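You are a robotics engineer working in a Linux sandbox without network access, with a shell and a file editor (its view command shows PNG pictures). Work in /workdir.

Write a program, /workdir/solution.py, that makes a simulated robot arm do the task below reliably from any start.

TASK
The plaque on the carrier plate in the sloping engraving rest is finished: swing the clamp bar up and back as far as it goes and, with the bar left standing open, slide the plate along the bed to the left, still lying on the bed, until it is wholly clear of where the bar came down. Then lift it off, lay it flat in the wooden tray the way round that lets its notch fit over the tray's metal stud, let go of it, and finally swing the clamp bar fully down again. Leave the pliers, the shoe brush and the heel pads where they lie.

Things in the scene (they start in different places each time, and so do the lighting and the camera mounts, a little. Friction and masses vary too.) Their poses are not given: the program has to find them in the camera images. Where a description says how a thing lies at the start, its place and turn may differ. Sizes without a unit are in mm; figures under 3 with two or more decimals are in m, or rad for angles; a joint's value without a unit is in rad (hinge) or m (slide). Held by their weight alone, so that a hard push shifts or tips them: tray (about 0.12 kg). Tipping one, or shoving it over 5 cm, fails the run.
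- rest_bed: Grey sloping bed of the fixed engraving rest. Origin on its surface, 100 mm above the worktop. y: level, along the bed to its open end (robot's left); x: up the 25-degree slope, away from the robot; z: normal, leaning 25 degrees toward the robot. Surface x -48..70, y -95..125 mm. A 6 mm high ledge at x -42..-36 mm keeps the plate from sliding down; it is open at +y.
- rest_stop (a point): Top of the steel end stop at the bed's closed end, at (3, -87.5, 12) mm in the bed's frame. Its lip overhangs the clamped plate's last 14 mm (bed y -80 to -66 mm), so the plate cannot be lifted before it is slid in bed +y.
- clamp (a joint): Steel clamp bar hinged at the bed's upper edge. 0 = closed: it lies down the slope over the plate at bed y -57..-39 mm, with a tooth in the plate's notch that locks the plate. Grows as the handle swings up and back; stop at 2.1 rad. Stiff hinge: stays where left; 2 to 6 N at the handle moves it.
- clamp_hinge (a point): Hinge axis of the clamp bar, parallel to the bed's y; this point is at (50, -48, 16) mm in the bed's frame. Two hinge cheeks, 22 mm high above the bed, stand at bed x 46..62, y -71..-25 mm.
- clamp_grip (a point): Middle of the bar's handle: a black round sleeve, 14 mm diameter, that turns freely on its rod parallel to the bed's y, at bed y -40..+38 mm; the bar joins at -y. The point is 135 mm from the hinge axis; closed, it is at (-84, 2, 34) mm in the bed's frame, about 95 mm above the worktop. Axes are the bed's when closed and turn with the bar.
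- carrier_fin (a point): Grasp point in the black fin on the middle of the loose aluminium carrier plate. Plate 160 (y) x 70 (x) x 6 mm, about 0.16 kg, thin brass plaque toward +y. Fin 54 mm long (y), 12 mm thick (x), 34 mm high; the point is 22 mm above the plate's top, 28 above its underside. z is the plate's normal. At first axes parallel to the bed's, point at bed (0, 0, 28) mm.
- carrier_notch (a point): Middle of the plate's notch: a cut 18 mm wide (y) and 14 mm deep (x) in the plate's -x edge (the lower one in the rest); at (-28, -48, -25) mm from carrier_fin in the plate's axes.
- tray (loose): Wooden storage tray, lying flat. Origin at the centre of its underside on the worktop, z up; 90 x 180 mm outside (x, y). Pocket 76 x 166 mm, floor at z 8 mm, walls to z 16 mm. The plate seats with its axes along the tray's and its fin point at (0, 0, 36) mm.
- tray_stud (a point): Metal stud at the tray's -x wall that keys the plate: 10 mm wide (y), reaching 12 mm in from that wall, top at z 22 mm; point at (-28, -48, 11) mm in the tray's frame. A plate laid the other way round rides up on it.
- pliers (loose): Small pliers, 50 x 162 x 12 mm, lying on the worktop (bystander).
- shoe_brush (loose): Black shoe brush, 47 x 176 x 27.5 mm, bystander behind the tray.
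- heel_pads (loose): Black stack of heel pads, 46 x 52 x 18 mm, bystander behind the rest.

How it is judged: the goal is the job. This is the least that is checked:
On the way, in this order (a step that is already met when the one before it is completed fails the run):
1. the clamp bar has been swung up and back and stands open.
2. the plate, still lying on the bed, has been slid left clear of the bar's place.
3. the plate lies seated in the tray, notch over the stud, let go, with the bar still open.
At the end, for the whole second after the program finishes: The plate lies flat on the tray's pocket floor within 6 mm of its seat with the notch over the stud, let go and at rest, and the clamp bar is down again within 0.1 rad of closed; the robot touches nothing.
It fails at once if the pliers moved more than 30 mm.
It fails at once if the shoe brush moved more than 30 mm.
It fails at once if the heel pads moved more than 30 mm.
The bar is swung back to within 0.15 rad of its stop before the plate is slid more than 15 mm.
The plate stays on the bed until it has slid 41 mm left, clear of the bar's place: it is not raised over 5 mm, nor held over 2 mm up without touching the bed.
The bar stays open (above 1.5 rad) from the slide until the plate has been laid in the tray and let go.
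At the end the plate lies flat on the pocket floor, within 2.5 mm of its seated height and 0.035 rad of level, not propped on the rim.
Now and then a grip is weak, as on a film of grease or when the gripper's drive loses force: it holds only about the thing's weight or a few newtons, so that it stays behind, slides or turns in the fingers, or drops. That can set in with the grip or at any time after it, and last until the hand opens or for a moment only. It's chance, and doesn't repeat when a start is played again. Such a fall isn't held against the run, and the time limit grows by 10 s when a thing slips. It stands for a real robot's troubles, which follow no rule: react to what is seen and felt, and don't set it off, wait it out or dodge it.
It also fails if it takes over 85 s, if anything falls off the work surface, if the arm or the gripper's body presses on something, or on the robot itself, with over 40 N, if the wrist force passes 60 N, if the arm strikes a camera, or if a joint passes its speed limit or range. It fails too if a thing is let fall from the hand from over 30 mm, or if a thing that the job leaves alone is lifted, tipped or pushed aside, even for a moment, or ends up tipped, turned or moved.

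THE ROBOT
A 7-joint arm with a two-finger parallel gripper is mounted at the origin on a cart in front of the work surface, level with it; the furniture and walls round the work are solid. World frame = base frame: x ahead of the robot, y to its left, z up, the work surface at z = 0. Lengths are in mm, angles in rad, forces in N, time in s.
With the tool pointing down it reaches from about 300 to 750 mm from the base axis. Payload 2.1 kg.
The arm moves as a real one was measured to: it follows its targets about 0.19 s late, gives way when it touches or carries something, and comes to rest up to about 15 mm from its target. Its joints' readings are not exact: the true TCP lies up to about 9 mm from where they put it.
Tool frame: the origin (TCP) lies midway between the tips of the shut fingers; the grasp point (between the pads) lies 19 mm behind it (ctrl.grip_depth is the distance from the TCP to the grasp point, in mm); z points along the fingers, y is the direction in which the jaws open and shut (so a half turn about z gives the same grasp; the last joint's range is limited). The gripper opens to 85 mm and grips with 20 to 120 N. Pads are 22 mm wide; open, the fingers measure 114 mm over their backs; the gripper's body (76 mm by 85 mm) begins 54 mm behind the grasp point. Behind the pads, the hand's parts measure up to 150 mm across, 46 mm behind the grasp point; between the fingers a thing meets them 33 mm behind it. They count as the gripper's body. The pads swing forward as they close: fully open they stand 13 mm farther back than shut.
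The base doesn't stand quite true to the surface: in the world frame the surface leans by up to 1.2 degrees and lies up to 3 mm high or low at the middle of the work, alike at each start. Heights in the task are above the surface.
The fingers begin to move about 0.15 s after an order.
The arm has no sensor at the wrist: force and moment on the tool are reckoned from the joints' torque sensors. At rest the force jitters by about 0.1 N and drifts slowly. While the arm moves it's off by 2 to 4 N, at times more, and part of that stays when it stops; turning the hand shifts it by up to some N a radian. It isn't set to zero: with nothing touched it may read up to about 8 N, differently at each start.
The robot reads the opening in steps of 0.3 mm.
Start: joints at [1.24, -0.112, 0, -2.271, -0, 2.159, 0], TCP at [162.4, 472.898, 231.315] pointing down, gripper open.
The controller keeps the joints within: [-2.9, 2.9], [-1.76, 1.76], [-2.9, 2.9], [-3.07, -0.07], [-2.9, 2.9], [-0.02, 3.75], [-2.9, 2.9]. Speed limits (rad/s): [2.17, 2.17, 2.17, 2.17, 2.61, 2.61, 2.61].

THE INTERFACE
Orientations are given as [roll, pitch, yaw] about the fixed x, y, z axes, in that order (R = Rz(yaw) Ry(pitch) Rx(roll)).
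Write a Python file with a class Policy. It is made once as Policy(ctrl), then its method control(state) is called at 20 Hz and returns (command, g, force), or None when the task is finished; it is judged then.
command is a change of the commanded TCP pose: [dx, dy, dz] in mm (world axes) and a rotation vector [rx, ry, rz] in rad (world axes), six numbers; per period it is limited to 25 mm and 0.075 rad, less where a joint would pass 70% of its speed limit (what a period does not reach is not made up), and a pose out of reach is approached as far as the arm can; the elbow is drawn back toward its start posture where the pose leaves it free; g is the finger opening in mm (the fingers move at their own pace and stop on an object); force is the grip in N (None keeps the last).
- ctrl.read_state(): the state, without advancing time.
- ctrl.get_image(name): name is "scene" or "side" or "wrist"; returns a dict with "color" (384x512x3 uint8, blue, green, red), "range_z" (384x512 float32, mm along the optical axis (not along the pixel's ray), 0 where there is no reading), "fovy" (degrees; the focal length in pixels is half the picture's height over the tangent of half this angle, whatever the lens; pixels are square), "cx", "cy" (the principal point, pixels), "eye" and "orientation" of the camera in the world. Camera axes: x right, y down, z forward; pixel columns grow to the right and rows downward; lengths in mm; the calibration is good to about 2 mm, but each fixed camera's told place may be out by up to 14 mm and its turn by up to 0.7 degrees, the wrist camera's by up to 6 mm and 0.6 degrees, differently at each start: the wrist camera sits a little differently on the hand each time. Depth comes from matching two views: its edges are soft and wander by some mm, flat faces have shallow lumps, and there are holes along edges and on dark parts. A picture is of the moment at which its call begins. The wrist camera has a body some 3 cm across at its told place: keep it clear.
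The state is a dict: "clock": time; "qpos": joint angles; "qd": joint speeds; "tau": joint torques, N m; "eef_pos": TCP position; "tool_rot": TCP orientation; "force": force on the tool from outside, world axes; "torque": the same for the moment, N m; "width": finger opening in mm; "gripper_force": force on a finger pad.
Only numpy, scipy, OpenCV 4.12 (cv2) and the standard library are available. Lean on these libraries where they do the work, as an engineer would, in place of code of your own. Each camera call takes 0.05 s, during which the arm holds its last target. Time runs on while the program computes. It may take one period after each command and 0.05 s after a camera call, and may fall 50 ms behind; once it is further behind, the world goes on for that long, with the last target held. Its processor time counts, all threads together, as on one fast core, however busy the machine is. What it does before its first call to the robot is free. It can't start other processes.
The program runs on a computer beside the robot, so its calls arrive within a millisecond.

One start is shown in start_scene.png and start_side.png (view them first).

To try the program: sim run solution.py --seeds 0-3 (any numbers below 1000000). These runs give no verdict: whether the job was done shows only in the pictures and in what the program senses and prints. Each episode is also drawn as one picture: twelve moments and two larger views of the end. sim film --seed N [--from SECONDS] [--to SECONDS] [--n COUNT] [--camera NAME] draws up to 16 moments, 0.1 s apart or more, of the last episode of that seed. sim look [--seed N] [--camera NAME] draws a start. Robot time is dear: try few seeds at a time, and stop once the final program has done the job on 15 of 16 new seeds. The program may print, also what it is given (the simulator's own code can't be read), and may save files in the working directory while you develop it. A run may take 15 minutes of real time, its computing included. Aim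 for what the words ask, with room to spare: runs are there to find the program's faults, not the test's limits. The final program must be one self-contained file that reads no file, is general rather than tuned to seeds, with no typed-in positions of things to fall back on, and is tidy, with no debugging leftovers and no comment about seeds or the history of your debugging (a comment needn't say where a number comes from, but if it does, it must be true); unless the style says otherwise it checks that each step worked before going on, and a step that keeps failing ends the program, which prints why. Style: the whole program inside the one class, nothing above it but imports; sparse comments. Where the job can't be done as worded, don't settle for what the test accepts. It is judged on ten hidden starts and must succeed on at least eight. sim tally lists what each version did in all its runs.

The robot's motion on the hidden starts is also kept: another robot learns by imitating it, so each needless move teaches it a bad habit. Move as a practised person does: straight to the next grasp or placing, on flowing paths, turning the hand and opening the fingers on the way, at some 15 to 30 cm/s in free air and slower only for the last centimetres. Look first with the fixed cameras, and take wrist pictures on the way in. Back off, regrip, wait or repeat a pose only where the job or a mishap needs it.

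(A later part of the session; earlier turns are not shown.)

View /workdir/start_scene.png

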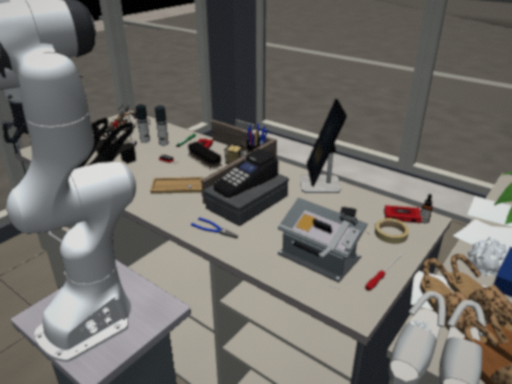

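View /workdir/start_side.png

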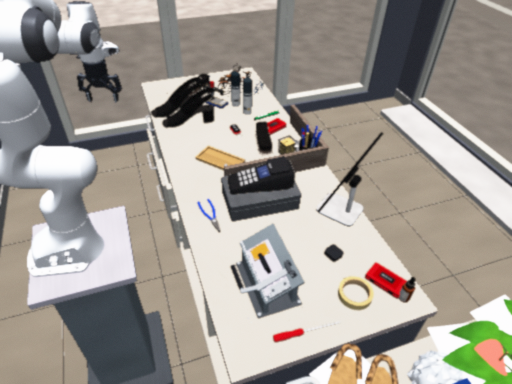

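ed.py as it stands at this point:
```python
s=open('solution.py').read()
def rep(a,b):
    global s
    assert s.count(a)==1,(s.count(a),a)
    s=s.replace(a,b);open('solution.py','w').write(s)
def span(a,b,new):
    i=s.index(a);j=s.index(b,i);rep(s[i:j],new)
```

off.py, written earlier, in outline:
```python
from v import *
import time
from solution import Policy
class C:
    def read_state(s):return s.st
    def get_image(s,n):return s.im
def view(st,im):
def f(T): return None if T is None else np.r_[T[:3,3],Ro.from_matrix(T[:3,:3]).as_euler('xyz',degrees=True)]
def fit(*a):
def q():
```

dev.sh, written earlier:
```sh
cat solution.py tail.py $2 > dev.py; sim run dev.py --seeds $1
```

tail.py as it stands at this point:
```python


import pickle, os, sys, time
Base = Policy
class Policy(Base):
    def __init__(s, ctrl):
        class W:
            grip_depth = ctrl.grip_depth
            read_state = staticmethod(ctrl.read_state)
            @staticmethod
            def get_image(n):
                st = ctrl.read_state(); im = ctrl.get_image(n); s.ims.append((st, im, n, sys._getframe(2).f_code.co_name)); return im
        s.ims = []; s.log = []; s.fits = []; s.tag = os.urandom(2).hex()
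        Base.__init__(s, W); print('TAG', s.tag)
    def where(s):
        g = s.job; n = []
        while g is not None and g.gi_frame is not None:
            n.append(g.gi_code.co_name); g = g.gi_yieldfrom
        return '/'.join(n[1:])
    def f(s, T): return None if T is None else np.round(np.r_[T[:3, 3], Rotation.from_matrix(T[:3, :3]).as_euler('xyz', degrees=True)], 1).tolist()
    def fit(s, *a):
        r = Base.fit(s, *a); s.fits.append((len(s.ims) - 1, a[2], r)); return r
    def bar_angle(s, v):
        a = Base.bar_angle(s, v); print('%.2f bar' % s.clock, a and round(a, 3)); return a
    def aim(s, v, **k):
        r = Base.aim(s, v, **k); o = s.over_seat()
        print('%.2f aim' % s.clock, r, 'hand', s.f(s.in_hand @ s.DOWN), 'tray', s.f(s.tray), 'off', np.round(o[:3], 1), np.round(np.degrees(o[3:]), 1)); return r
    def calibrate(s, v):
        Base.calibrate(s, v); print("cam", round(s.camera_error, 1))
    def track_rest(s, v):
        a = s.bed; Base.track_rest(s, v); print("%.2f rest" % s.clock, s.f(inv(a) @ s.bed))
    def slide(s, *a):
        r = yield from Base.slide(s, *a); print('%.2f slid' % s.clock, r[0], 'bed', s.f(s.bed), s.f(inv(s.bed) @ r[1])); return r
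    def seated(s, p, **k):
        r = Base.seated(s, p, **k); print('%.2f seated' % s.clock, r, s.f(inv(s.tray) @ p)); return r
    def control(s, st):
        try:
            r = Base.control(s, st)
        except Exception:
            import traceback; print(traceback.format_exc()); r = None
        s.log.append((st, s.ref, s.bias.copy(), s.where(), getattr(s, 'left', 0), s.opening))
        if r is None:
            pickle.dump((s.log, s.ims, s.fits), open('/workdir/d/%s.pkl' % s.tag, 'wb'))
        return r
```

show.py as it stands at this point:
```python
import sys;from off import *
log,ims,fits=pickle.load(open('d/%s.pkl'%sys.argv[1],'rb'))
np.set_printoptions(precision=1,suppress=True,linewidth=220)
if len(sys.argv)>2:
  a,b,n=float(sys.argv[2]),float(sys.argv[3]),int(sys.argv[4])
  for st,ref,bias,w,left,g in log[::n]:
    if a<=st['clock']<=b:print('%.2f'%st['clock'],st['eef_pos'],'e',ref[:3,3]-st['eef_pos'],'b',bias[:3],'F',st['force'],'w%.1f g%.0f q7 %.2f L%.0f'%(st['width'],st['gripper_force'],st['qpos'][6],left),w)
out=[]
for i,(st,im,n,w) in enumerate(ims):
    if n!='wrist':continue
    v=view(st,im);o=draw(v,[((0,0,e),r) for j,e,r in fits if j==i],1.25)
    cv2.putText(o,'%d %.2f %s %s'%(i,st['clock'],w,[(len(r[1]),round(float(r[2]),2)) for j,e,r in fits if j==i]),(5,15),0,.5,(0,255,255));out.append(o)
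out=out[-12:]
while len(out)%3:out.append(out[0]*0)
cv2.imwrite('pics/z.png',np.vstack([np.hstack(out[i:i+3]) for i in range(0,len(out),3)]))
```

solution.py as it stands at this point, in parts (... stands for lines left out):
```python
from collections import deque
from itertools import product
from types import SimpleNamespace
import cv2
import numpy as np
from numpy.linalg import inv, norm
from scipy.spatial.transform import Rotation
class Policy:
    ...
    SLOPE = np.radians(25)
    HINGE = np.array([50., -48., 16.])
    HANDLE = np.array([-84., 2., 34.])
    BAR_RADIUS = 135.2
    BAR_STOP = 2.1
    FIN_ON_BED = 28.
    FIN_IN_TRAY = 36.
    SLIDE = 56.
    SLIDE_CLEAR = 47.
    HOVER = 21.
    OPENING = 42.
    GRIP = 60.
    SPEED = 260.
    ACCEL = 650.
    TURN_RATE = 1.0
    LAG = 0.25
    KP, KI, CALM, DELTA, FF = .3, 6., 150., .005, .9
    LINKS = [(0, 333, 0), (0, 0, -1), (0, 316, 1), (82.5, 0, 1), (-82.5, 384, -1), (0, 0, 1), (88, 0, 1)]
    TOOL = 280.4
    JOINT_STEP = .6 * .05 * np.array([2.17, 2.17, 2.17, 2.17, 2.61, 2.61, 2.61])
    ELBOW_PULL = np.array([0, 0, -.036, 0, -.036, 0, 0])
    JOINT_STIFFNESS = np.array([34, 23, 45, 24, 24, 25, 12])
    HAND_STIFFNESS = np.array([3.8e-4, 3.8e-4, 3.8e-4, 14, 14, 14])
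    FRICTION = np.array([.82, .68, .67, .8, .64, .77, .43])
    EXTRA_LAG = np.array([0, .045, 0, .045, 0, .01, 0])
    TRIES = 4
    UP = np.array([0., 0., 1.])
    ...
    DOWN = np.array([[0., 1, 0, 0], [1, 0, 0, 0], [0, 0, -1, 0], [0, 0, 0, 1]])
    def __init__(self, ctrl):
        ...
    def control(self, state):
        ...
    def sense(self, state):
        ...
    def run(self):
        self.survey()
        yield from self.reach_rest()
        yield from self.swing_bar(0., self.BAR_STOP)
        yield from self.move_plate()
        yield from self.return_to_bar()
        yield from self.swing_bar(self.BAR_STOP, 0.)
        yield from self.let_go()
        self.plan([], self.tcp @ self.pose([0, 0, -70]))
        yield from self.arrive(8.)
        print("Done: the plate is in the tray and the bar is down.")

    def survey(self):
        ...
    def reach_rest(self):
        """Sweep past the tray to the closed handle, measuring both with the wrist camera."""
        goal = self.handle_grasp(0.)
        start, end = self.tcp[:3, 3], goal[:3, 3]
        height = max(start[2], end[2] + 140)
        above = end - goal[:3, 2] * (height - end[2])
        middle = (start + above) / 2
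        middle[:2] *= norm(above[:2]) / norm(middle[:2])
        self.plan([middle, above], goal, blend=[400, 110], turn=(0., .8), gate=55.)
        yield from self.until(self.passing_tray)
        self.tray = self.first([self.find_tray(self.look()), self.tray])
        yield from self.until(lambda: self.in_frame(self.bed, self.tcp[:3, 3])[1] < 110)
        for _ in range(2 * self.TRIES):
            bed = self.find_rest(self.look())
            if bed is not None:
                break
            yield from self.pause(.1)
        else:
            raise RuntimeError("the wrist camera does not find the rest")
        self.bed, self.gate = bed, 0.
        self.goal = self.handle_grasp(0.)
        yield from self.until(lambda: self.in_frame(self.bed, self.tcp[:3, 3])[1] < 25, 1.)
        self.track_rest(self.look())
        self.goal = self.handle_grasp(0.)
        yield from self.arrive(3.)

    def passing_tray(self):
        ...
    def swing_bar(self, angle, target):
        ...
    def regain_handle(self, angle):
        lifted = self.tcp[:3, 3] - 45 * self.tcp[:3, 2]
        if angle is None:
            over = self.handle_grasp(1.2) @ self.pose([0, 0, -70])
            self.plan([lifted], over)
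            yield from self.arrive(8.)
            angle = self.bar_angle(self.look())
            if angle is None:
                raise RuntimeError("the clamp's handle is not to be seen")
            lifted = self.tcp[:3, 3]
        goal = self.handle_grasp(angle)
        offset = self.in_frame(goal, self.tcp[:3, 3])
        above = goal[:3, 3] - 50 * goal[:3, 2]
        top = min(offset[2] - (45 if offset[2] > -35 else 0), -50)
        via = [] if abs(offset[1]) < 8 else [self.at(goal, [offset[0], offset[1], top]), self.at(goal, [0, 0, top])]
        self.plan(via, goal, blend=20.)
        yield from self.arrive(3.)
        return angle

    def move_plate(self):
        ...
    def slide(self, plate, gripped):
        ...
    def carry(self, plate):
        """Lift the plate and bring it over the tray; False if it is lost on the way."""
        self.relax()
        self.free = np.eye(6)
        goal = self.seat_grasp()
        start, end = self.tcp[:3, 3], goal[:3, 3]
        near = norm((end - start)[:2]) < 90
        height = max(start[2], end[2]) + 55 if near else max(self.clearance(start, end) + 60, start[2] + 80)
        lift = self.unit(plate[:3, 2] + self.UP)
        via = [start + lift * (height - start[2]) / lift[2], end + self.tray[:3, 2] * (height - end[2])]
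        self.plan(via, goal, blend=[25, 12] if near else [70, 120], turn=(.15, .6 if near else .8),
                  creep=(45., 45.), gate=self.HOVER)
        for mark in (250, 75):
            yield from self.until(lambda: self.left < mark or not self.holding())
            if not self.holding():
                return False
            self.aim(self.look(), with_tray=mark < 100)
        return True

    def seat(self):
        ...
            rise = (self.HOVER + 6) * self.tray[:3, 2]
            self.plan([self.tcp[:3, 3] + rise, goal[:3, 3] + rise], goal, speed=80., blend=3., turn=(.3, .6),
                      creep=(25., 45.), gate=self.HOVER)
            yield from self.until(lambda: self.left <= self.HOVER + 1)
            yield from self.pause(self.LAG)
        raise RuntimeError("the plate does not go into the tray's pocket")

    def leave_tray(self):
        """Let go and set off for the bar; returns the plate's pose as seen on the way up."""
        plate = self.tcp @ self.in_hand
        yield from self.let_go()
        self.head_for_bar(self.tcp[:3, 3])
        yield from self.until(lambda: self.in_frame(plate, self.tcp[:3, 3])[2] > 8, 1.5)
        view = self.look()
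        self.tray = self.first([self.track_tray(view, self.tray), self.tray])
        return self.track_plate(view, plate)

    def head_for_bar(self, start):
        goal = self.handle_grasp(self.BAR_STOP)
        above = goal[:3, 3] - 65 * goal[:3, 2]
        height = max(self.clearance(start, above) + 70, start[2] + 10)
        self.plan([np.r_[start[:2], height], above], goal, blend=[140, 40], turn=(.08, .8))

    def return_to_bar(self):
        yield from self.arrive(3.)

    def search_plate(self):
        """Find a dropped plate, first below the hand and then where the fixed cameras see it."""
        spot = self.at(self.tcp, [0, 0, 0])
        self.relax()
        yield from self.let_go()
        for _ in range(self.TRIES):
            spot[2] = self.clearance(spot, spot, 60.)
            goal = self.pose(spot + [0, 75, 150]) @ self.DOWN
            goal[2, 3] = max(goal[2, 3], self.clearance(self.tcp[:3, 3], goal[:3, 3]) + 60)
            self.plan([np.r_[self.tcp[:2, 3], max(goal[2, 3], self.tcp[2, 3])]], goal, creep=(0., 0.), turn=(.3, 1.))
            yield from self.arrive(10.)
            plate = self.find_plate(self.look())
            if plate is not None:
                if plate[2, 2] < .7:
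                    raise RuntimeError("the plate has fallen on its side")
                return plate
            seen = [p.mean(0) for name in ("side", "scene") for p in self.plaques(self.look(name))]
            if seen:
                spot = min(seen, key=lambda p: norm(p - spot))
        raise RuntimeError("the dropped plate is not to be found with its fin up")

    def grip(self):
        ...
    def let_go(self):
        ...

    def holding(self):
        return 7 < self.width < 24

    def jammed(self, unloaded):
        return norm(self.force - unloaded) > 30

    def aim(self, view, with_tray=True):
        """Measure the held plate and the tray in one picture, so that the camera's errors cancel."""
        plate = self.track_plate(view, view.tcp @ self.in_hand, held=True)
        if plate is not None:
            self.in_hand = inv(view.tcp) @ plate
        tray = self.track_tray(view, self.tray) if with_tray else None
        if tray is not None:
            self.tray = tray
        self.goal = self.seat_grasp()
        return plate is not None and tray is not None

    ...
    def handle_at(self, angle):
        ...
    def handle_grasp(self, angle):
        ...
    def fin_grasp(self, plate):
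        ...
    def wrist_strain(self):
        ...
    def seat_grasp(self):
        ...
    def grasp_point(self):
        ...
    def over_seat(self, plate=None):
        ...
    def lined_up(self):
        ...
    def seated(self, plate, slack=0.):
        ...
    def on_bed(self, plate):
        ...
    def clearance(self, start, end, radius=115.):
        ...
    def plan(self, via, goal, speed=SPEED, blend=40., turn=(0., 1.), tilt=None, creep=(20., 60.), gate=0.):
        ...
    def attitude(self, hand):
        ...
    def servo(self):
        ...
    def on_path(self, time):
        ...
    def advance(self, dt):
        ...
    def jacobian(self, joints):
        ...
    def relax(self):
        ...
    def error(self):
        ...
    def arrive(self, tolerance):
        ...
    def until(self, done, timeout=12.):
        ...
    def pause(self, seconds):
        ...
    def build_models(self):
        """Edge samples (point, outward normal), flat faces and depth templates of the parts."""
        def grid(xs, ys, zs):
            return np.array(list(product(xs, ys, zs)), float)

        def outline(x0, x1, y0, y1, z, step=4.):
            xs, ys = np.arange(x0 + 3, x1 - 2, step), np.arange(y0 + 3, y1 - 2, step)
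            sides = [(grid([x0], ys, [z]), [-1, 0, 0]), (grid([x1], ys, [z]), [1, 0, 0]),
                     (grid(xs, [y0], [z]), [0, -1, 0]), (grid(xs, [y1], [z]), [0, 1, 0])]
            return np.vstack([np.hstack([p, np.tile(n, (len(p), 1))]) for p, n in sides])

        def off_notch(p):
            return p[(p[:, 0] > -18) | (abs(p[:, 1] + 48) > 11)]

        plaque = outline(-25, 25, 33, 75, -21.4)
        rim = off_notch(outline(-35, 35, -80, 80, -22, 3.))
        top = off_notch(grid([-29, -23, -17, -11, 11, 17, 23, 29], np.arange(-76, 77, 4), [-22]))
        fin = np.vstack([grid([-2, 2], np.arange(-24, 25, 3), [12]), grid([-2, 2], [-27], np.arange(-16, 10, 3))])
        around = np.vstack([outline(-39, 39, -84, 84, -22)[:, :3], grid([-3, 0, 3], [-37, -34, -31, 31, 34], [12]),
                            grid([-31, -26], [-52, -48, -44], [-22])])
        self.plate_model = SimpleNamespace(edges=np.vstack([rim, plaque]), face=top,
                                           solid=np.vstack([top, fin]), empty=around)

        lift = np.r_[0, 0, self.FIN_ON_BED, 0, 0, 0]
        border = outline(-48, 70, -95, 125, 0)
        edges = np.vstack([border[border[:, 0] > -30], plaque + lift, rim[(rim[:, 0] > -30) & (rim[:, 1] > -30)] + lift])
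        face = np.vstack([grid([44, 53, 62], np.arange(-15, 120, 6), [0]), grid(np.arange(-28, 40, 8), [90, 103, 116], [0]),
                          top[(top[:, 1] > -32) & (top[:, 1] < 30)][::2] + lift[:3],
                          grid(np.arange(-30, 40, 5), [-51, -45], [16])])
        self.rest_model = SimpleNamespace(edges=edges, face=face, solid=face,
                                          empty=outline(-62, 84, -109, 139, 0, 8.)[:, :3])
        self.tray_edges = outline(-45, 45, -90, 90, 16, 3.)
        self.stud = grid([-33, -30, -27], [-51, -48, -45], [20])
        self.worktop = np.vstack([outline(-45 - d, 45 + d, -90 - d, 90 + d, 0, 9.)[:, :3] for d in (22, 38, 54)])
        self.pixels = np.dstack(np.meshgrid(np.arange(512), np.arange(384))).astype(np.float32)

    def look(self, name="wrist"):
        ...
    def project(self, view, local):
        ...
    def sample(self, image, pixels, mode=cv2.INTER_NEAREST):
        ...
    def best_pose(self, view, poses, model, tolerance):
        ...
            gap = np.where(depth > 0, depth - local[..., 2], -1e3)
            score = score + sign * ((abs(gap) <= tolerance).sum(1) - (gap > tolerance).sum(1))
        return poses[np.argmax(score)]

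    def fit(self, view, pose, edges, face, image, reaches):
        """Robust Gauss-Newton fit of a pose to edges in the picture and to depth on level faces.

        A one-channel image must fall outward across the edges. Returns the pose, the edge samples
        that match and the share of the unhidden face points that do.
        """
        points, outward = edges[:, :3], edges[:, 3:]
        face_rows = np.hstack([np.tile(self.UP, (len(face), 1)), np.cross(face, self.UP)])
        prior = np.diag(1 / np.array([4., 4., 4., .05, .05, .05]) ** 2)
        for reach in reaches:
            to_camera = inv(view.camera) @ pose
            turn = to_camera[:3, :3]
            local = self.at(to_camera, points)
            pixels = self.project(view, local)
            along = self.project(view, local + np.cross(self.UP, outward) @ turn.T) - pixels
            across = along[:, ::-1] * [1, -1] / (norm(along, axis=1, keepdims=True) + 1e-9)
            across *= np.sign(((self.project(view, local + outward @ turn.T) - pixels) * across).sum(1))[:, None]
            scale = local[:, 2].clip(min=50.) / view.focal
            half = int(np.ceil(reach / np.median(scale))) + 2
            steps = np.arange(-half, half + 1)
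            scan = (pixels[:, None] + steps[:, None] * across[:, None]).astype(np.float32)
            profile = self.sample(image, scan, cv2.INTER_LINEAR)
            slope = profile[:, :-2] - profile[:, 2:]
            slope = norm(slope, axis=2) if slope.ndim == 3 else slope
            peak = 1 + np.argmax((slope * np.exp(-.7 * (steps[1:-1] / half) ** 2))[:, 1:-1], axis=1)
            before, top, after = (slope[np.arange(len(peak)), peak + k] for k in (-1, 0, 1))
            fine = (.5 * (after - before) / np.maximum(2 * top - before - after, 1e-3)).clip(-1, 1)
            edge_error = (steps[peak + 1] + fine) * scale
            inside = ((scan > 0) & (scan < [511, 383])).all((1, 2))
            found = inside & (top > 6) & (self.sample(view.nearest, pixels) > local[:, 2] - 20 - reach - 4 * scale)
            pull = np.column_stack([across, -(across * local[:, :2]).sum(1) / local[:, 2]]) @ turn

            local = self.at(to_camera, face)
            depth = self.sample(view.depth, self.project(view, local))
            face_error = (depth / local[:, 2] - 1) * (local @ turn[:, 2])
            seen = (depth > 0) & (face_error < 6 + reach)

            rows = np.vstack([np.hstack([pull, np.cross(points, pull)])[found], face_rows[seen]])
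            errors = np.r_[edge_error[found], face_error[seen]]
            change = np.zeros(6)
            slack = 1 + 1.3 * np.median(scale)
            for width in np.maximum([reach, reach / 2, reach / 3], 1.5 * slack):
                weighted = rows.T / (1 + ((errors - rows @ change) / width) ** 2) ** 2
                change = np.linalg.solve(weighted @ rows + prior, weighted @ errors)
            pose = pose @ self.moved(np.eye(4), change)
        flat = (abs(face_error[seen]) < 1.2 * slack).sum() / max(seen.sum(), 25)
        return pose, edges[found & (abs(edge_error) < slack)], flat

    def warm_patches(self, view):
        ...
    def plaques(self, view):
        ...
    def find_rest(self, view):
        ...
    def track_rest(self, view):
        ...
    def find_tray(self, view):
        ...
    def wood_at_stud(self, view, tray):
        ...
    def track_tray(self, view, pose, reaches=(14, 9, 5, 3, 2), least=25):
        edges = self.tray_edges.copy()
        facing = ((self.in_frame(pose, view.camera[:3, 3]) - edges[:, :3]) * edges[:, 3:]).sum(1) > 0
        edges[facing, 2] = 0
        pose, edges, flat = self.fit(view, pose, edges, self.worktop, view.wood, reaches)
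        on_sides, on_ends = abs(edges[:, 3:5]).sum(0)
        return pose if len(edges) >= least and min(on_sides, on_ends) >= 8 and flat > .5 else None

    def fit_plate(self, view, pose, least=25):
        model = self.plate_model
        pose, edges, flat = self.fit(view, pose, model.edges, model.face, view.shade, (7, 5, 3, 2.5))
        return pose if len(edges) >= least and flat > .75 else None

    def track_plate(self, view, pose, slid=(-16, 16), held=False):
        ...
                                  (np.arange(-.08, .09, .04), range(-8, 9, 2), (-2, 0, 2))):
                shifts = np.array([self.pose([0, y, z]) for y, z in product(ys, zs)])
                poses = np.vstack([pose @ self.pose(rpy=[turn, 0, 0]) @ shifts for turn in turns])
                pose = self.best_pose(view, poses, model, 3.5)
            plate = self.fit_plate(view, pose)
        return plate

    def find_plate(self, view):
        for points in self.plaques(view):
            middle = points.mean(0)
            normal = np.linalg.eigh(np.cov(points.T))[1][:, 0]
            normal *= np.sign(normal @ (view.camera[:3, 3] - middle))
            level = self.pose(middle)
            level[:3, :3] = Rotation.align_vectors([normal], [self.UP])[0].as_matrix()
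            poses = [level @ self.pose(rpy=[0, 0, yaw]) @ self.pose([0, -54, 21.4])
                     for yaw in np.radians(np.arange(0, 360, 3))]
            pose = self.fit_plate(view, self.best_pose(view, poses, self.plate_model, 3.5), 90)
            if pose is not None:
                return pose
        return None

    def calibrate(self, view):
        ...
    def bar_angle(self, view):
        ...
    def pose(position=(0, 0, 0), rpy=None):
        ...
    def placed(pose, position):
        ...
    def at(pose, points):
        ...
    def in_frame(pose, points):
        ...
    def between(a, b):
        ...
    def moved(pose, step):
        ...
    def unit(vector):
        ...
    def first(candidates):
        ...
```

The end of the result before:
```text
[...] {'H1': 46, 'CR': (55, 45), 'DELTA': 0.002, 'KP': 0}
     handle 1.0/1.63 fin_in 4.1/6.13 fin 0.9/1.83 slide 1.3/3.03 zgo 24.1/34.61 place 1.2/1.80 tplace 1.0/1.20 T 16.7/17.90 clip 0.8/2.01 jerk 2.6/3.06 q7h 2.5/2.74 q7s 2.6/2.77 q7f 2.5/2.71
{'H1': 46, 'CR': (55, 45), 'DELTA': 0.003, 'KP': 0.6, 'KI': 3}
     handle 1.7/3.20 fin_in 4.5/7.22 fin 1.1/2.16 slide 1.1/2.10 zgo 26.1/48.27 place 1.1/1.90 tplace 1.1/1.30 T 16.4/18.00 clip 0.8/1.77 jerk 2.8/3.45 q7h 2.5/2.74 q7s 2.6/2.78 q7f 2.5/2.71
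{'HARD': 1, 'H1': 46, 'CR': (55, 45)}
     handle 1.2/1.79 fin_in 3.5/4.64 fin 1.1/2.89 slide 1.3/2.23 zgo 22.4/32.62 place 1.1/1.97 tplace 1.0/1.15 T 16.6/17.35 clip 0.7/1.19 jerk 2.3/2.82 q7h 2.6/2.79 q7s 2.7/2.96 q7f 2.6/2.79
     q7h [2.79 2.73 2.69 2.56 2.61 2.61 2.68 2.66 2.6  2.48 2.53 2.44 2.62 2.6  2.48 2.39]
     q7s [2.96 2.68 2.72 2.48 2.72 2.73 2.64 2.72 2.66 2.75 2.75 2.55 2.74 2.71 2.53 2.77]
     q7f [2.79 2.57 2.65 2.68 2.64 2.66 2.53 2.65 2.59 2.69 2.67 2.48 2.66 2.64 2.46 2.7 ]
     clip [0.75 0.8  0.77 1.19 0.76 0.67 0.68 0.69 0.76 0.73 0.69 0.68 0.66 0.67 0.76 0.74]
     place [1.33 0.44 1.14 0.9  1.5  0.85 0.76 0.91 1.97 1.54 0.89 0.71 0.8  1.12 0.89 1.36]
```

```bash
cd /workdir; python3 - <<'E'
from ed import *
span("        self.plan(via, goal, blend=[25, 12] if near","    def leave_tray",'''        self.plan(via, goal, blend=[25, 12] if near else [70, 120], turn=(.15, .55) if near else (.1, .75),
                  tilt=None if near else (.02, .35), creep=(55., 45.), gate=self.HOVER)
        yield from self.until(lambda: self.left < 220 or not self.holding())
        if self.holding():
            self.aim(self.look())
        return self.holding()

    def seat(self):
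        """Line the plate up over the pocket, lower it and check that it lies on the floor."""
        for _ in range(self.TRIES):
            yield from self.until(lambda: self.left < 55 or not self.holding())
            yield from self.until(lambda: self.over_seat()[2] < 46 or not self.holding(), 1.5)
            for _ in range(4 * self.TRIES):
                if not self.holding():
                    return False
                measured = self.aim(self.look()) and self.over_seat()[2] < self.HOVER + 17
                if (yield from self.until(lambda: measured and self.lined_up(), .6 if measured else .15)):
                    break
            else:
                raise RuntimeError("the plate cannot be lined up with the tray")
            unloaded = self.force
            self.gate = 0.
            yield from self.until(lambda: self.over_seat()[2] < .8 or not self.holding()
                                  or (self.force - unloaded)[2] > 9, 1.5)
            self.free = np.zeros((6, 6))
            self.relax()
            if not self.holding():
                return False
            self.aim(self.look())
            if self.seated(self.tcp @ self.in_hand, slack=1.):
                return True
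            print("The plate has not gone into the pocket: lining it up again.")
            self.free = np.eye(6)
            goal = self.seat_grasp()
            rise = self.tray[:3, 2] * (self.HOVER + 10)
            self.plan([self.tcp[:3, 3] + .7 * rise, goal[:3, 3] + rise], goal, speed=80., blend=5., turn=(.2, .5),
                      creep=(30., 35.), gate=self.HOVER)
            yield from self.until(lambda: self.left <= self.HOVER + 2)
        raise RuntimeError("the plate does not go into the tray's pocket")

''')
rep("def aim(self, view, with_tray=True)","def aim(self, view)")
rep("self.track_tray(view, self.tray) if with_tray else None","self.track_tray(view, self.tray)")
rep("            slope = norm(slope, axis=2) if slope.ndim == 3 else slope\n","""            if slope.ndim == 3:
                slope = norm(slope, axis=2) - 3 * (slope[..., 1] - 12).clip(min=0)
""")
rep("plaque = outline(-25, 25, 33, 75, -21.4)","plaque = outline(-25, 25, 33, 75, -21.4) * [1, 1, 1, -1, -1, 1]")
rep("""        A one-channel image must fall outward across the edges. Returns the pose, the edge samples
        that match and the share of the unhidden face points that do.""","""        Along an edge's normal a wood image must fall, and a shade image must not turn colder.
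        Returns the pose, the edge samples that match and the share of the unhidden face points that do.""")
rep("return pose if len(edges) >= least and flat > .75 else None","return pose if len(edges) >= least and abs(edges[:, 3:5]).sum(0).min() >= 6 and flat > .75 else None")
rep("""        yield from self.return_to_bar()
""","""        yield from self.arrive(3.)
""")
span("    def return_to_bar","    def search_plate","")
E
cat > off2.py <<'E'
from off import *
from numpy.linalg import inv
ob=P.best_pose;tp=[]
def bp(*a):
    r=ob(*a);tp.append(r);return r
P.best_pose=bp
for tag in ('241f','8e9c'):
  log,ims,fits=pickle.load(open('d/%s.pkl'%tag,'rb'));P.camera_error={'241f':2.6,'8e9c':-2.1}[tag];H=None
  for i,(st,im,n,w) in enumerate(ims):
    if w not in('slide','carry','seat'):continue
    v=view(st,im)
    if H is None:H=inv(v.tcp)@[r for j,e,r in fits if j==i][0][0]
    o=[]
    for d in([0,0,0,0],[0,9,0,0],[0,-12,6,0],[0,5,10,.25],[0,-4,3,-.5]):
        t=time.time();p=P.track_plate(v,v.tcp@H@P.pose(d[:3],[d[3],0,0]),held=True);o.append(None if p is None else f(inv(v.tcp@H)@p)[1:4].round(1))
    print(i,w,*o,'%.3f'%(time.time()-t),q()[0])
E
python3 off2.py; python3 off.py | head -24
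```

```text
7 slide [ 0. -0. -0.] [ 0. -0. -0.] [ 0. -0. -0.] [22.7  0.4  0.6] [-0. -0.  0.] 0.003 (77, 0.99)
8 carry [-0.4 -0.2 -0.5] [-0.4 -0.1 -0.5] [-0.4 -0.2 -0.6] [-0.4 -0.2 -0.6] [-0.4 -0.1 -0.5] 0.003 (77, 0.99)
9 carry [-0.1 -0.  -0.5] [-0.1 -0.  -0.5] [-0.1 -0.  -0.5] [-0.1 -0.  -0.5] [-0.1 -0.  -0.5] 0.058 (77, 0.98)
10 seat [-0.  -0.1 -0.5] [-0.  -0.1 -0.4] [-0.  -0.1 -0.4] [-0.  -0.2 -0.5] [-0.  -0.1 -0.5] 0.041 (79, 0.98)
11 seat [-0.4 -0.2 -0.1] [-0.4 -0.2 -0.1] [-0.4 -0.2 -0.2] [-0.4 -0.2 -0.1] [-0.4 -0.2 -0.2] 0.038 (79, 0.99)
12 seat [-0.2 -0.1 -0.1] [-0.2 -0.1 -0.1] [-0.3 -0.1 -0.1] [22.9 -0.2  0.1] [-0.2 -0.2 -0.2] 0.003 (79, 0.98)
13 seat [-0.3 -0.1 -0.3] [-0.3 -0.1 -0.3] [-0.3 -0.1 -0.3] [23.1  0.1  0. ] [-0.3 -0.1 -0.3] 0.041 (79, 0.99)
14 seat [-8.7 -0.2  0.1] [-0.2 -0.2 -0.1] [-0.2 -0.2 -0.1] [23.2  0.2  0.5] [-0.2 -0.2 -0. ] 0.037 (70, 0.95)
15 seat [-0.2 -0.2 -0.5] [-0.2 -0.2 -0.5] [-0.2 -0.2 -0.5] [23.4 -0.4 -0.4] [-0.2 -0.2 -0.5] 0.038 (79, 0.99)
16 seat [-7.4 -0.1 -0.3] [-0.5 -0.2 -0.4] [-0.5 -0.2 -0.4] [22.6 -0.  -0. ] [-0.5 -0.2 -0.4] 0.003 (75, 0.96)
17 seat [-0.2 -0.3 -0.6] [-0.2 -0.3 -0.6] [-0.2 -0.3 -0.6] [23.1 -0.1 -0.1] [-0.2 -0.3 -0.6] 0.003 (79, 0.99)
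18 seat [-0.3 -0.  -0.3] [-0.3 -0.  -0.3] [-0.3 -0.1 -0.4] [23.2 -0.2 -0.2] [-0.3 -0.  -0.3] 0.003 (79, 0.99)
19 seat [-0.3 -0.1 -0.4] [-0.3 -0.1 -0.4] [-0.3 -0.1 -0.4] [23.1 -0.1 -0.1] [-0.2 -0.1 -0.4] 0.003 (79, 0.99)
7 slide [ 0. -0. -0.] [-0. -0.  0.] [-0. -0. -0.] [21.6  0.2  0.3] [ 0. -0. -0.] 0.035 (90, 0.96)
8 carry [ 0.1 -0.   0.3] [ 0.1 -0.   0.3] [ 0.1 -0.   0.3] [0.2 0.1 0.4] [0.2 0.  0.4] 0.035 (89, 0.97)
9 carry [-0.3 -0.1  0.3] [-0.3 -0.1  0.3] [-0.3 -0.1  0.4] [-0.3 -0.1  0.3] [-0.3 -0.1  0.3] 0.003 (89, 0.97)
10 seat [-0.6  0.2  0.6] [-0.5  0.1  0.5] [-0.5  0.1  0.5] [-0.5  0.   0.4] [-8.   0.1  0.7] 0.003 (89, 0.96)
11 seat [-0.6  0.1  0.5] [-0.6  0.1  0.4] [-0.6  0.1  0.4] [-0.6  0.1  0.5] [-6.7  0.2  0.8] 0.003 (89, 0.98)
12 seat [-0.6  0.1  0.5] [-0.6  0.1  0.5] [-0.6  0.1  0.5] [-0.6  0.1  0.5] [-0.6  0.1  0.5] 0.036 (88, 0.99)
13 seat [-0.7 -0.  -0.6] [-0.7 -0.  -0.6] [-0.7 -0.  -0.6] [22.7 -0.1 -0.4] [-0.7 -0.  -0.6] 0.037 (92, 0.98)
14 seat [-0.5  0.   0.3] [-0.5  0.1  0.3] [-0.5  0.1  0.3] [-0.6  0.1  0.3] [-0.5  0.1  0.3] 0.037 (89, 0.98)
15 seat [-0.7  0.  -0.2] [-0.7  0.  -0.2] [-0.7  0.  -0.3] [22.7  0.2  0.2] [-0.7  0.  -0.3] 0.035 (96, 0.97)
16 seat [-0.6  0.1  0.4] [-0.6  0.1  0.4] [-0.6  0.1  0.4] [-0.7  0.   0.5] [-7.1  0.   0.6] 0.003 (89, 0.99)
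17 seat [-0.6  0.1  0.5] [-0.6  0.2  0.5] [-0.6  0.1  0.5] [-0.6  0.1  0.4] [-0.6  0.1  0.4] 0.003 (89, 0.99)
18 seat [-0.6 -0.1  0.3] [-0.6 -0.   0.3] [-0.6 -0.1  0.3] [22.9  0.2  0.4] [-9.8 -0.   0.4] 0.003 (91, 0.98)
0 side [ 582.48 -311.03   94.61   -1.67  -25.63    2.12] [589.66 366.64 -20.33  -1.75  -1.75   1.23] [(160, 0.88), (148, 0.95)] 0.007 0.006 0.004
0 scene [ 573.55 -308.04   99.95    0.    -25.63    2.41] [577.53 373.65  -8.51  -1.74  -2.99  -2.22] [(175, 0.93), (146, 0.94)] 0.005 0.005 0.004
1 side [ 628.55 -229.19  108.63   -0.1   -26.22   -9.49] [515.49 356.11   5.61   0.    -0.36 -32.31] [(171, 0.89), (176, 0.96)] 0.005 0.005 0.004
1 scene [ 609.9  -227.88  104.99   -0.64  -25.91  -11.22] [497.89 355.73   5.76   0.16  -0.42 -31.98] [(167, 0.84), (165, 0.98)] 0.004 0.005 0.004
2 side [ 557.95 -220.73   94.14   -0.55  -24.98    9.22] [561.95 325.79 -10.07  -0.76   1.18   3.37] [(162, 0.93), (153, 0.98)] 0.006 0.006 0.004
2 scene [ 560.7  -213.51  103.32    0.44  -23.95   10.52] [563.31 341.07   1.15  -0.98   0.02   2.89] [(165, 0.88), (173, 1.0)] 0.004 0.006 0.004
3 side [ 586.58 -228.84   95.69   -0.01  -25.02  -11.26] [426.82 411.41  -5.87  -1.02   0.55 -45.25] [(168, 0.89), (172, 0.91)] 0.005 0.005 0.004
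3 scene [ 588.58 -239.5   110.75   -0.05  -24.99  -11.94] None [(172, 0.92), (70, 0.94)] 0.004 0.005 0.004
4 side [ 549.66 -285.5   105.63    0.08  -26.05   -4.71] [552.12 324.74   1.82  -0.37  -0.6  -24.1 ] [(157, 0.91), (137, 0.96)] 0.004 0.005 0.004
4 scene [ 550.91 -286.69   98.47   -0.92  -25.13   -4.97] [554.72 322.93 -11.29  -1.41  -0.59 -24.2 ] [(163, 0.87), (175, 0.98)] 0.004 0.005 0.004
5 side [ 535.04 -323.06   98.79   -0.44  -24.     -9.36] [484.96 409.92  -4.85  -1.22   0.26  -1.92] [(169, 0.95), (176, 0.97)] 0.004 0.006 0.004
5 scene [ 529.81 -316.7   102.56    0.67  -24.57   -8.89] [479.08 422.69  -4.12  -0.42  -0.39   0.93] [(168, 0.91), (117, 0.99)] 0.004 0.005 0.004
0 None [444.06 405.59   2.8    1.01  -1.92 -44.86] None [(176, 0.85)] 
1 None [439.78 405.44   1.29  -0.95   1.91 135.36] None [(105, 0.99)] 
2 None [443.72 405.44   4.18   0.89  -1.85 -44.91] None [(176, 0.86)] 
3 [ 597.38 -232.83  114.81   -0.76  -26.57  -10.02] None [ 585.72 -230.61  140.      0.03  -26.57   -9.56] [(130, 1.0), (105, 1.0)] None
4 [ 594.32 -234.25  113.28   -0.94  -26.78   -9.79] None [ 582.12 -231.92  139.2    -1.04  -26.56   -9.52] [(174, 1.0), (159, 0.87)] -0.00042355791578736757
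5 [ 592.23 -234.93  112.23   -1.23  -26.84   -9.67] None None [(192, 1.0), (55, 0.74)] -0.0018397277831651987
6 [ 590.48 -235.76  111.02   -1.06  -26.47   -9.47] None None [(149, 0.99), (27, 0.91)] -0.0014184397226132683
7 None None None [] 0.0012217903043277023
8 None None None [(55, 0.69), (71, 0.79)] -0.019209029223258338
9 None None None [] -0.008371342464159548
10 None None None [] -0.008892834085242121
11 None None None [] -0.013678751672455906
```

```bash
cd /workdir; python3 - <<'E'
from ed import *
span("    def fit_plate","    def find_plate",'''    def fit_plate(self, view, pose, reaches, least):
        model = self.plate_model
        pose, edges, flat = self.fit(view, pose, model.edges, model.face, view.shade, reaches)
        return pose if len(edges) >= least and abs(edges[:, 3:5]).sum(0).min() >= 6 and flat > .75 else None

    def settle_plate(self, view, pose):
        """Fit the plate, taking its place lengthwise from the fin's end: its edges alone can be mistaken."""
        model = self.plate_model
        pose = self.fit(view, pose, model.edges, model.face, view.shade, (7, 5))[0]
        x, y, z = cv2.transform(view.points[view.depth > 0][None], inv(pose)[:3])[0].T
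        fin = np.sort(y[(abs(x) < 4) & (z > -11) & (z < 15) & (abs(y + 27) < 36)])
        if len(fin) < 60:
            return None
        return self.fit_plate(view, pose @ self.pose([0, fin[20] + 27.5, 0]), (3.5, 3, 2.5), 30)

    def track_plate(self, view, pose, slid=(-16, 16), held=False):
        """Refine a plate pose that may be out along the fin or, if held, have turned in the fingers."""
        model = self.plate_model
        poses = [pose @ self.pose([x, y, 0]) for x in (0, -4, 4) for y in np.arange(*slid, 2.)]
        plate = self.settle_plate(view, self.best_pose(view, poses, model, 3.5))
        if plate is None and held:
            for turns, ys, zs in ((np.arange(-1., 1.01, .08), range(-24, 25, 8), range(-24, 13, 4)),
                                  (np.arange(-.08, .09, .04), range(-8, 9, 2), (-2, 0, 2))):
                shifts = np.array([self.pose([0, y, z]) for y, z in product(ys, zs)])
                poses = np.vstack([pose @ self.pose(rpy=[turn, 0, 0]) @ shifts for turn in turns])
                pose = self.best_pose(view, poses, model, 3.5)
            plate = self.settle_plate(view, pose)
        return plate

''')
rep("self.plate_model, 3.5), 90)","self.plate_model, 3.5), (7, 5, 3, 2.5), 90)")
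E
cat >> off2.py <<'E'
    x,y,z=cv2.transform(v.points[v.depth>0][None],inv(v.tcp@H)[:3])[0].T;fin=np.sort(y[(abs(x)<4)&(z>-11)&(z<15)&(abs(y+27)<36)]);print('        ',len(fin),fin[20])
E
python3 off2.py | paste - -
```

```text
7 slide [-0.  0.  0.] [-0.  0.  0.] [-0.  0.  0.] [ 0. -0. -0.] [-0.  0.  0.] 0.007 (76, 0.99)	         1373 -27.344936
8 carry [-0.4 -0.2 -0.6] [-0.4 -0.2 -0.5] [-0.4 -0.2 -0.5] [-0.4 -0.2 -0.5] [-0.4 -0.2 -0.5] 0.007 (77, 0.99)	         1425 -27.1939
9 carry [-0.1 -0.  -0.5] [-0.1 -0.  -0.5] [-0.1 -0.  -0.5] [-0.1 -0.  -0.4] [-0.1 -0.  -0.4] 0.007 (76, 0.98)	         1392 -27.140514
10 seat [-0.  -0.2 -0.5] [-0.  -0.2 -0.5] [-0.  -0.2 -0.5] [-0.  -0.1 -0.4] [-0.  -0.1 -0.5] 0.007 (79, 0.99)	         1303 -27.329218
11 seat [-0.4 -0.2 -0.2] [-0.4 -0.2 -0.2] [-0.4 -0.2 -0.2] [-0.4 -0.2 -0.1] [-0.3 -0.2 -0.2] 0.007 (79, 0.99)	         1318 -27.260557
12 seat [-0.3 -0.1 -0.1] [-0.3 -0.1 -0.1] [-0.3 -0.1 -0.1] [-0.3 -0.1 -0.1] [-0.2 -0.1 -0.1] 0.007 (79, 0.98)	         1287 -27.157158
13 seat [-0.3 -0.1 -0.3] [-0.3 -0.1 -0.2] [-0.3 -0.1 -0.3] [-0.3 -0.1 -0.3] [-0.3 -0.1 -0.3] 0.007 (79, 0.99)	         1340 -27.374853
14 seat [-0.2 -0.2 -0.1] [-0.2 -0.2 -0.1] [-0.2 -0.2 -0.1] [-0.2 -0.2 -0.1] [-0.2 -0.2 -0.1] 0.007 (71, 0.95)	         1280 -27.253386
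15 seat [-0.2 -0.2 -0.5] [-0.2 -0.2 -0.5] [-0.2 -0.2 -0.5] [-0.2 -0.2 -0.5] [-0.2 -0.2 -0.5] 0.007 (79, 0.99)	         1354 -27.331171
16 seat [-0.5 -0.2 -0.4] [-0.5 -0.2 -0.4] [-0.5 -0.2 -0.4] [-0.5 -0.2 -0.4] [-0.5 -0.2 -0.4] 0.007 (74, 0.96)	         1271 -27.335505
17 seat [-0.2 -0.3 -0.6] [-0.2 -0.3 -0.6] [-0.2 -0.3 -0.6] [-0.2 -0.3 -0.6] [-0.2 -0.3 -0.6] 0.007 (79, 0.99)	         1208 -27.228647
18 seat [-0.3 -0.  -0.3] [-0.3 -0.  -0.3] [-0.3 -0.  -0.3] [-0.3 -0.  -0.3] [-0.3 -0.  -0.3] 0.007 (79, 1.0)	         1427 -27.280972
19 seat [-0.3 -0.1 -0.4] [-0.3 -0.1 -0.4] [-0.3 -0.1 -0.4] [-0.3 -0.1 -0.4] [-0.3 -0.1 -0.4] 0.007 (79, 0.99)	         1236 -27.178963
7 slide [-0. -0. -0.] [-0. -0. -0.] [ 0. -0. -0.] [ 0. -0. -0.] [ 0. -0. -0.] 0.007 (89, 0.96)	         1367 -27.895676
8 carry [0.2 0.  0.3] [0.2 0.  0.3] [ 0.1 -0.   0.3] [0.2 0.  0.3] [0.1 0.  0.4] 0.007 (89, 0.98)	         1443 -27.950235
9 carry [-0.3 -0.1  0.3] [-0.3 -0.1  0.3] [-0.3 -0.1  0.3] [-0.3 -0.1  0.3] [-0.3 -0.1  0.3] 0.007 (88, 0.95)	         1317 -28.033712
10 seat [-0.5  0.1  0.5] [-0.5  0.2  0.6] [-0.6  0.2  0.6] [-0.5  0.   0.4] [-0.5  0.1  0.5] 0.007 (88, 0.96)	         1372 -27.965904
11 seat [-0.6  0.1  0.5] [-0.6  0.1  0.4] [-0.6  0.1  0.5] [-0.6  0.1  0.5] [-0.6  0.1  0.4] 0.007 (90, 0.97)	         1428 -28.008198
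12 seat [-0.6  0.1  0.5] [-0.6  0.1  0.5] [-0.7  0.1  0.5] [-0.6  0.1  0.5] [-0.6  0.1  0.5] 0.007 (88, 0.99)	         1364 -28.032312
13 seat [-0.7 -0.  -0.6] [-0.7 -0.  -0.6] [-0.7 -0.  -0.6] [-0.7 -0.  -0.6] [-0.7 -0.  -0.5] 0.007 (92, 0.98)	         1465 -28.096666
14 seat [-0.5  0.1  0.3] [-0.5  0.1  0.3] [-0.5  0.1  0.3] [-0.5  0.1  0.3] [-0.5  0.1  0.3] 0.007 (88, 0.97)	         1214 -27.89784
15 seat [-0.7  0.  -0.3] [-0.7  0.  -0.3] [-0.7  0.  -0.2] [-0.7  0.  -0.3] [-0.7  0.  -0.2] 0.007 (95, 0.98)	         1438 -27.975348
16 seat [-0.6  0.1  0.4] [-0.6  0.1  0.4] [-0.6  0.1  0.4] [-0.6  0.1  0.4] [-0.6  0.1  0.4] 0.008 (89, 0.98)	         1322 -28.120102
17 seat [-0.6  0.2  0.5] [-0.6  0.2  0.5] [-0.6  0.2  0.5] [-0.6  0.2  0.5] [-0.6  0.2  0.5] 0.007 (89, 0.99)	         1445 -28.104658
18 seat [-0.6 -0.1  0.3] [-0.6 -0.1  0.3] [-0.6 -0.1  0.3] [-0.6 -0.   0.3] [-0.6 -0.1  0.3] 0.007 (89, 0.98)	         1137 -28.010752
```

```bash
cd /workdir; sed -i 's/v=view(st,im);o=draw/P.camera_error=0;v=view(st,im);v.camera=cams.get(i,v.camera);o=draw/; s/^log,ims,fits=/log,ims,fits,cams=/' show.py
python3 - <<'E'
t=open('tail.py').read()
t=t.replace("s.fits.append(","s.cams[len(s.ims) - 1] = a[0].camera; s.fits.append(").replace("s.fits = [];","s.fits = []; s.cams = {};").replace("s.ims, s.fits)","s.ims, s.fits, s.cams)")
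t=t.replace("        s.log.append((st,","        if st['width'] > 7 and st['width'] < 14 and 0 < st['gripper_force'] < 35 and s.opening == 0 and 'grip' not in s.where(): s.weak = getattr(s, 'weak', []) + [round(st['clock'], 2)]\n        if r is None: print('weak', getattr(s, 'weak', [])[:1], len(getattr(s, 'weak', [])), 'q7 %.2f' % min(l[0]['qpos'][6] for l in s.log), 'bias', np.round(np.abs([l[2][:3] for l in s.log]).max(0)))\n        s.log.append((st,")
open('tail.py','w').write(t)
E
sh dev.sh 0-3
```

```text
seed 0: ran (29.2 s)
  peaks (forces smoothed over 0.04 s; joint_speed as a share of its limit): {'wrist_N': 18.19, 'joint_speed': 0.46}
  printed:
    TAG 0ccf
    3.50 rest [-2.8, -0.7, -1.0, 0.2, -0.3, 0.4]
    8.10 bar 2.118
    cam -2.6
    9.80 rest [0.3, -2.0, 0.3, -0.5, 0.2, 0.2]
    12.45 slid True bed [596.5, -236.1, 113.0, -1.6, -26.6, -9.4] [1.5, 58.1, 27.7, 0.3, -0.8, 0.0]
    15.05 aim True hand [2.6, -0.6, -11.4, -0.3, 0.4, -0.1] tray [448.6, 404.0, 3.8, 0.5, -1.7, -44.8] off [ 85.6 -58.6 195.4] [ 0.8 -0.2  1.4]
    16.35 aim True hand [1.9, -0.5, -11.2, -0.3, 0.2, -0.1] tray [447.2, 408.4, 3.9, 0.7, -1.8, -44.7] off [ 5.6 -1.3 42.6] [-0.1 -0.  -0. ]
    16.50 aim True hand [1.8, -0.5, -11.4, -0.1, 0.3, -0.1] tray [446.9, 408.5, 3.8, 0.7, -1.8, -44.7] off [ 6.5 -3.1 30.6] [-0.2  0.2 -0.2]
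    17.30 aim True hand [1.8, -0.3, -11.3, -0.7, 0.7, -0.1] tray [445.7, 409.4, 3.5, 0.6, -1.8, -44.6] off [ 2.9 -0.1  7.6] [ 0.3 -0.6 -0.2]
    17.30 seated False [2.9, -0.1, 43.6, 0.3, -0.6, -0.2]
    The plate has not gone into the pocket: lining it up again.
    17.90 aim True hand [1.8, -0.3, -11.3, -0.3, 0.4, -0.1] tray [446.9, 409.9, 3.7, 0.7, -1.8, -44.9] off [ 1.2  2.9 28.2] [0.3 0.3 0.2]
    19.10 aim True hand [1.8, -0.4, -11.2, -0.3, 0.3, -0.1] tray [446.3, 410.3, 3.6, 0.7, -1.8, -45.1] off [ 0.5 -0.4  0.6] [-0.3 -0.   0.2]
    19.10 seated True [0.5, -0.4, 36.6, -0.3, -0.0, 0.2]
    19.80 seated True [1.2, 0.3, 36.5, 0.4, 0.3, -0.3]
    26.75 bar -0.016
    cam -2.3
    Done: the plate is in the tray and the bar is down.
    weak [] 0 q7 -2.13 bias [ 8.  9. 17.]
seed 1: ran (26.75 s)
  peaks (forces smoothed over 0.04 s; joint_speed as a share of its limit): {'wrist_N': 16.62, 'joint_speed': 0.44}
  printed:
    TAG fc3d
    3.60 rest [-2.6, 1.0, -0.0, 0.4, 0.1, 0.2]
    8.05 bar 2.103
    cam 2.6
    9.80 rest [0.5, -0.9, 0.6, -0.5, 0.2, 0.3]
    12.45 slid True bed [559.4, -216.1, 109.5, -1.9, -25.7, 12.1] [2.5, 53.8, 27.9, 0.6, -0.6, 0.2]
    14.90 aim False hand [1.6, 0.3, -12.4, -0.1, 12.4, -0.0] tray [569.9, 344.1, 7.1, -0.5, -1.3, 4.3] off [ -20.7 -120.6  184.8] [-0.1 -0.8  0.7]
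    16.20 aim True hand [2.1, 0.3, -12.4, 0.2, 12.2, -0.1] tray [566.9, 339.8, 3.6, -0.7, -1.4, 4.5] off [ 5.8  3.7 48.3] [-0.1 -0.  -0.1]
    16.35 aim True hand [2.0, 0.0, -12.3, -0.2, 12.3, -0.1] tray [566.6, 340.0, 3.8, -0.6, -1.3, 4.5] off [ 2.6  5.2 35.1] [-0.1 -0.1  0.2]
    17.20 aim True hand [1.9, 0.3, -12.8, -0.3, 12.5, -0.1] tray [565.5, 340.4, 3.5, -0.7, -1.3, 4.6] off [-0.4 -0.3  0.2] [ 0.3 -0.1 -0.1]
    17.20 seated True [-0.4, -0.3, 36.2, 0.3, -0.1, -0.1]
    17.85 seated True [1.2, -0.4, 36.4, 0.5, 0.2, 0.0]
    24.30 bar -0.01
    cam 2.9
    Done: the plate is in the tray and the bar is down.
    weak [] 0 q7 -2.62 bias [ 7. 11. 20.]
seed 2: ran (27.05 s)
  peaks (forces smoothed over 0.04 s; joint_speed as a share of its limit): {'wrist_N': 17.11, 'joint_speed': 0.45}
  printed:
    TAG 5dcd
    3.65 rest [-2.4, 0.3, -0.6, 0.2, 0.2, 0.5]
    7.65 bar 2.094
    cam -1.9
    9.40 rest [0.3, -0.9, 0.9, -0.2, -0.2, 0.1]
    12.00 slid True bed [621.9, -241.9, 108.5, -1.4, -26.0, -8.1] [2.7, 57.9, 28.6, 0.2, -0.5, -0.3]
    14.40 aim True hand [1.2, -0.2, -11.9, 0.3, 0.2, 0.2] tray [516.9, 347.6, 0.7, -0.2, -1.3, -31.6] off [ 68.6 -83.2 199.2] [ 0.6 -0.1  1.4]
    15.70 aim True hand [1.3, 0.1, -11.8, 0.4, 0.2, 0.2] tray [516.4, 348.4, 1.2, 0.1, -1.2, -31.6] off [ 2.7  0.4 44.3] [-0.3 -0.2  0.1]
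    15.85 aim True hand [1.3, -0.1, -11.9, 0.4, 0.2, 0.2] tray [516.0, 348.7, 1.1, 0.2, -1.2, -31.5] off [ 2.9 -0.4 31.7] [-0.5 -0.  -0.1]
    16.80 aim True hand [1.2, 0.0, -12.0, 0.5, 0.1, 0.1] tray [515.6, 349.1, 1.0, 0.2, -1.2, -31.5] off [ 0.4 -1.3  0.8] [-0.   0.1 -0. ]
    16.80 seated True [0.4, -1.3, 36.8, -0.0, 0.1, -0.0]
    17.50 seated True [1.4, 1.2, 36.4, 0.6, 0.0, -0.1]
    24.60 bar -0.009
    cam -1.5
    Done: the plate is in the tray and the bar is down.
    weak [] 0 q7 -2.12 bias [ 7. 11. 17.]
seed 3: ran (28.05 s)
  peaks (forces smoothed over 0.04 s; joint_speed as a share of its limit): {'wrist_N': 17.51, 'joint_speed': 0.48}
  printed:
    TAG adca
    4.00 rest [-2.6, 0.9, -0.3, 0.3, 0.2, 0.4]
    8.30 bar 2.104
    cam -0.9
    10.00 rest [-0.2, -2.1, 0.9, -0.5, 0.0, 0.1]
    12.65 slid True bed [574.6, -319.3, 112.5, -1.9, -26.0, 3.6] [2.4, 54.5, 28.3, 0.4, -0.3, -0.1]
    15.30 aim False hand [0.2, -0.6, -11.5, -0.0, 3.2, 0.0] tray [585.4, 371.0, 9.9, -0.3, -1.4, 2.2] off [ -13.5 -134.4  181. ] [-0.4 -0.9 -0.2]
    16.60 aim True hand [2.1, -0.5, -11.5, 0.2, 3.2, -0.1] tray [585.9, 365.1, 5.8, -0.6, -1.6, 2.2] off [ 2.3  6.5 48.8] [0.2 0.1 0.4]
    16.75 aim True hand [2.1, -0.4, -11.5, 0.1, 3.2, -0.1] tray [585.0, 365.2, 5.8, -0.5, -1.6, 2.5] off [-0.2  8.8 36.2] [0.  0.3 0.1]
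    17.65 aim True hand [2.1, -0.5, -11.6, 0.1, 3.5, -0.1] tray [584.5, 365.5, 5.7, -0.5, -1.6, 2.4] off [-1.9  0.1  0.4] [0.3 0.1 0.2]
    17.65 seated True [-1.9, 0.1, 36.4, 0.3, 0.1, 0.2]
    18.35 seated True [1.4, -0.7, 36.7, 0.6, -0.0, -0.0]
    25.60 bar -0.011
    cam -0.8
    Done: the plate is in the tray and the bar is down.
    weak [] 0 q7 -2.70 bias [ 8. 11. 18.]
seed 0 drawn, picture: /workdir/pics/film_15_0.png
seed 1 drawn, picture: /workdir/pics/film_15_1.png
seed 2 drawn, picture: /workdir/pics/film_15_2.png
seed 3 drawn, picture: /workdir/pics/film_15_3.png
4 run
```

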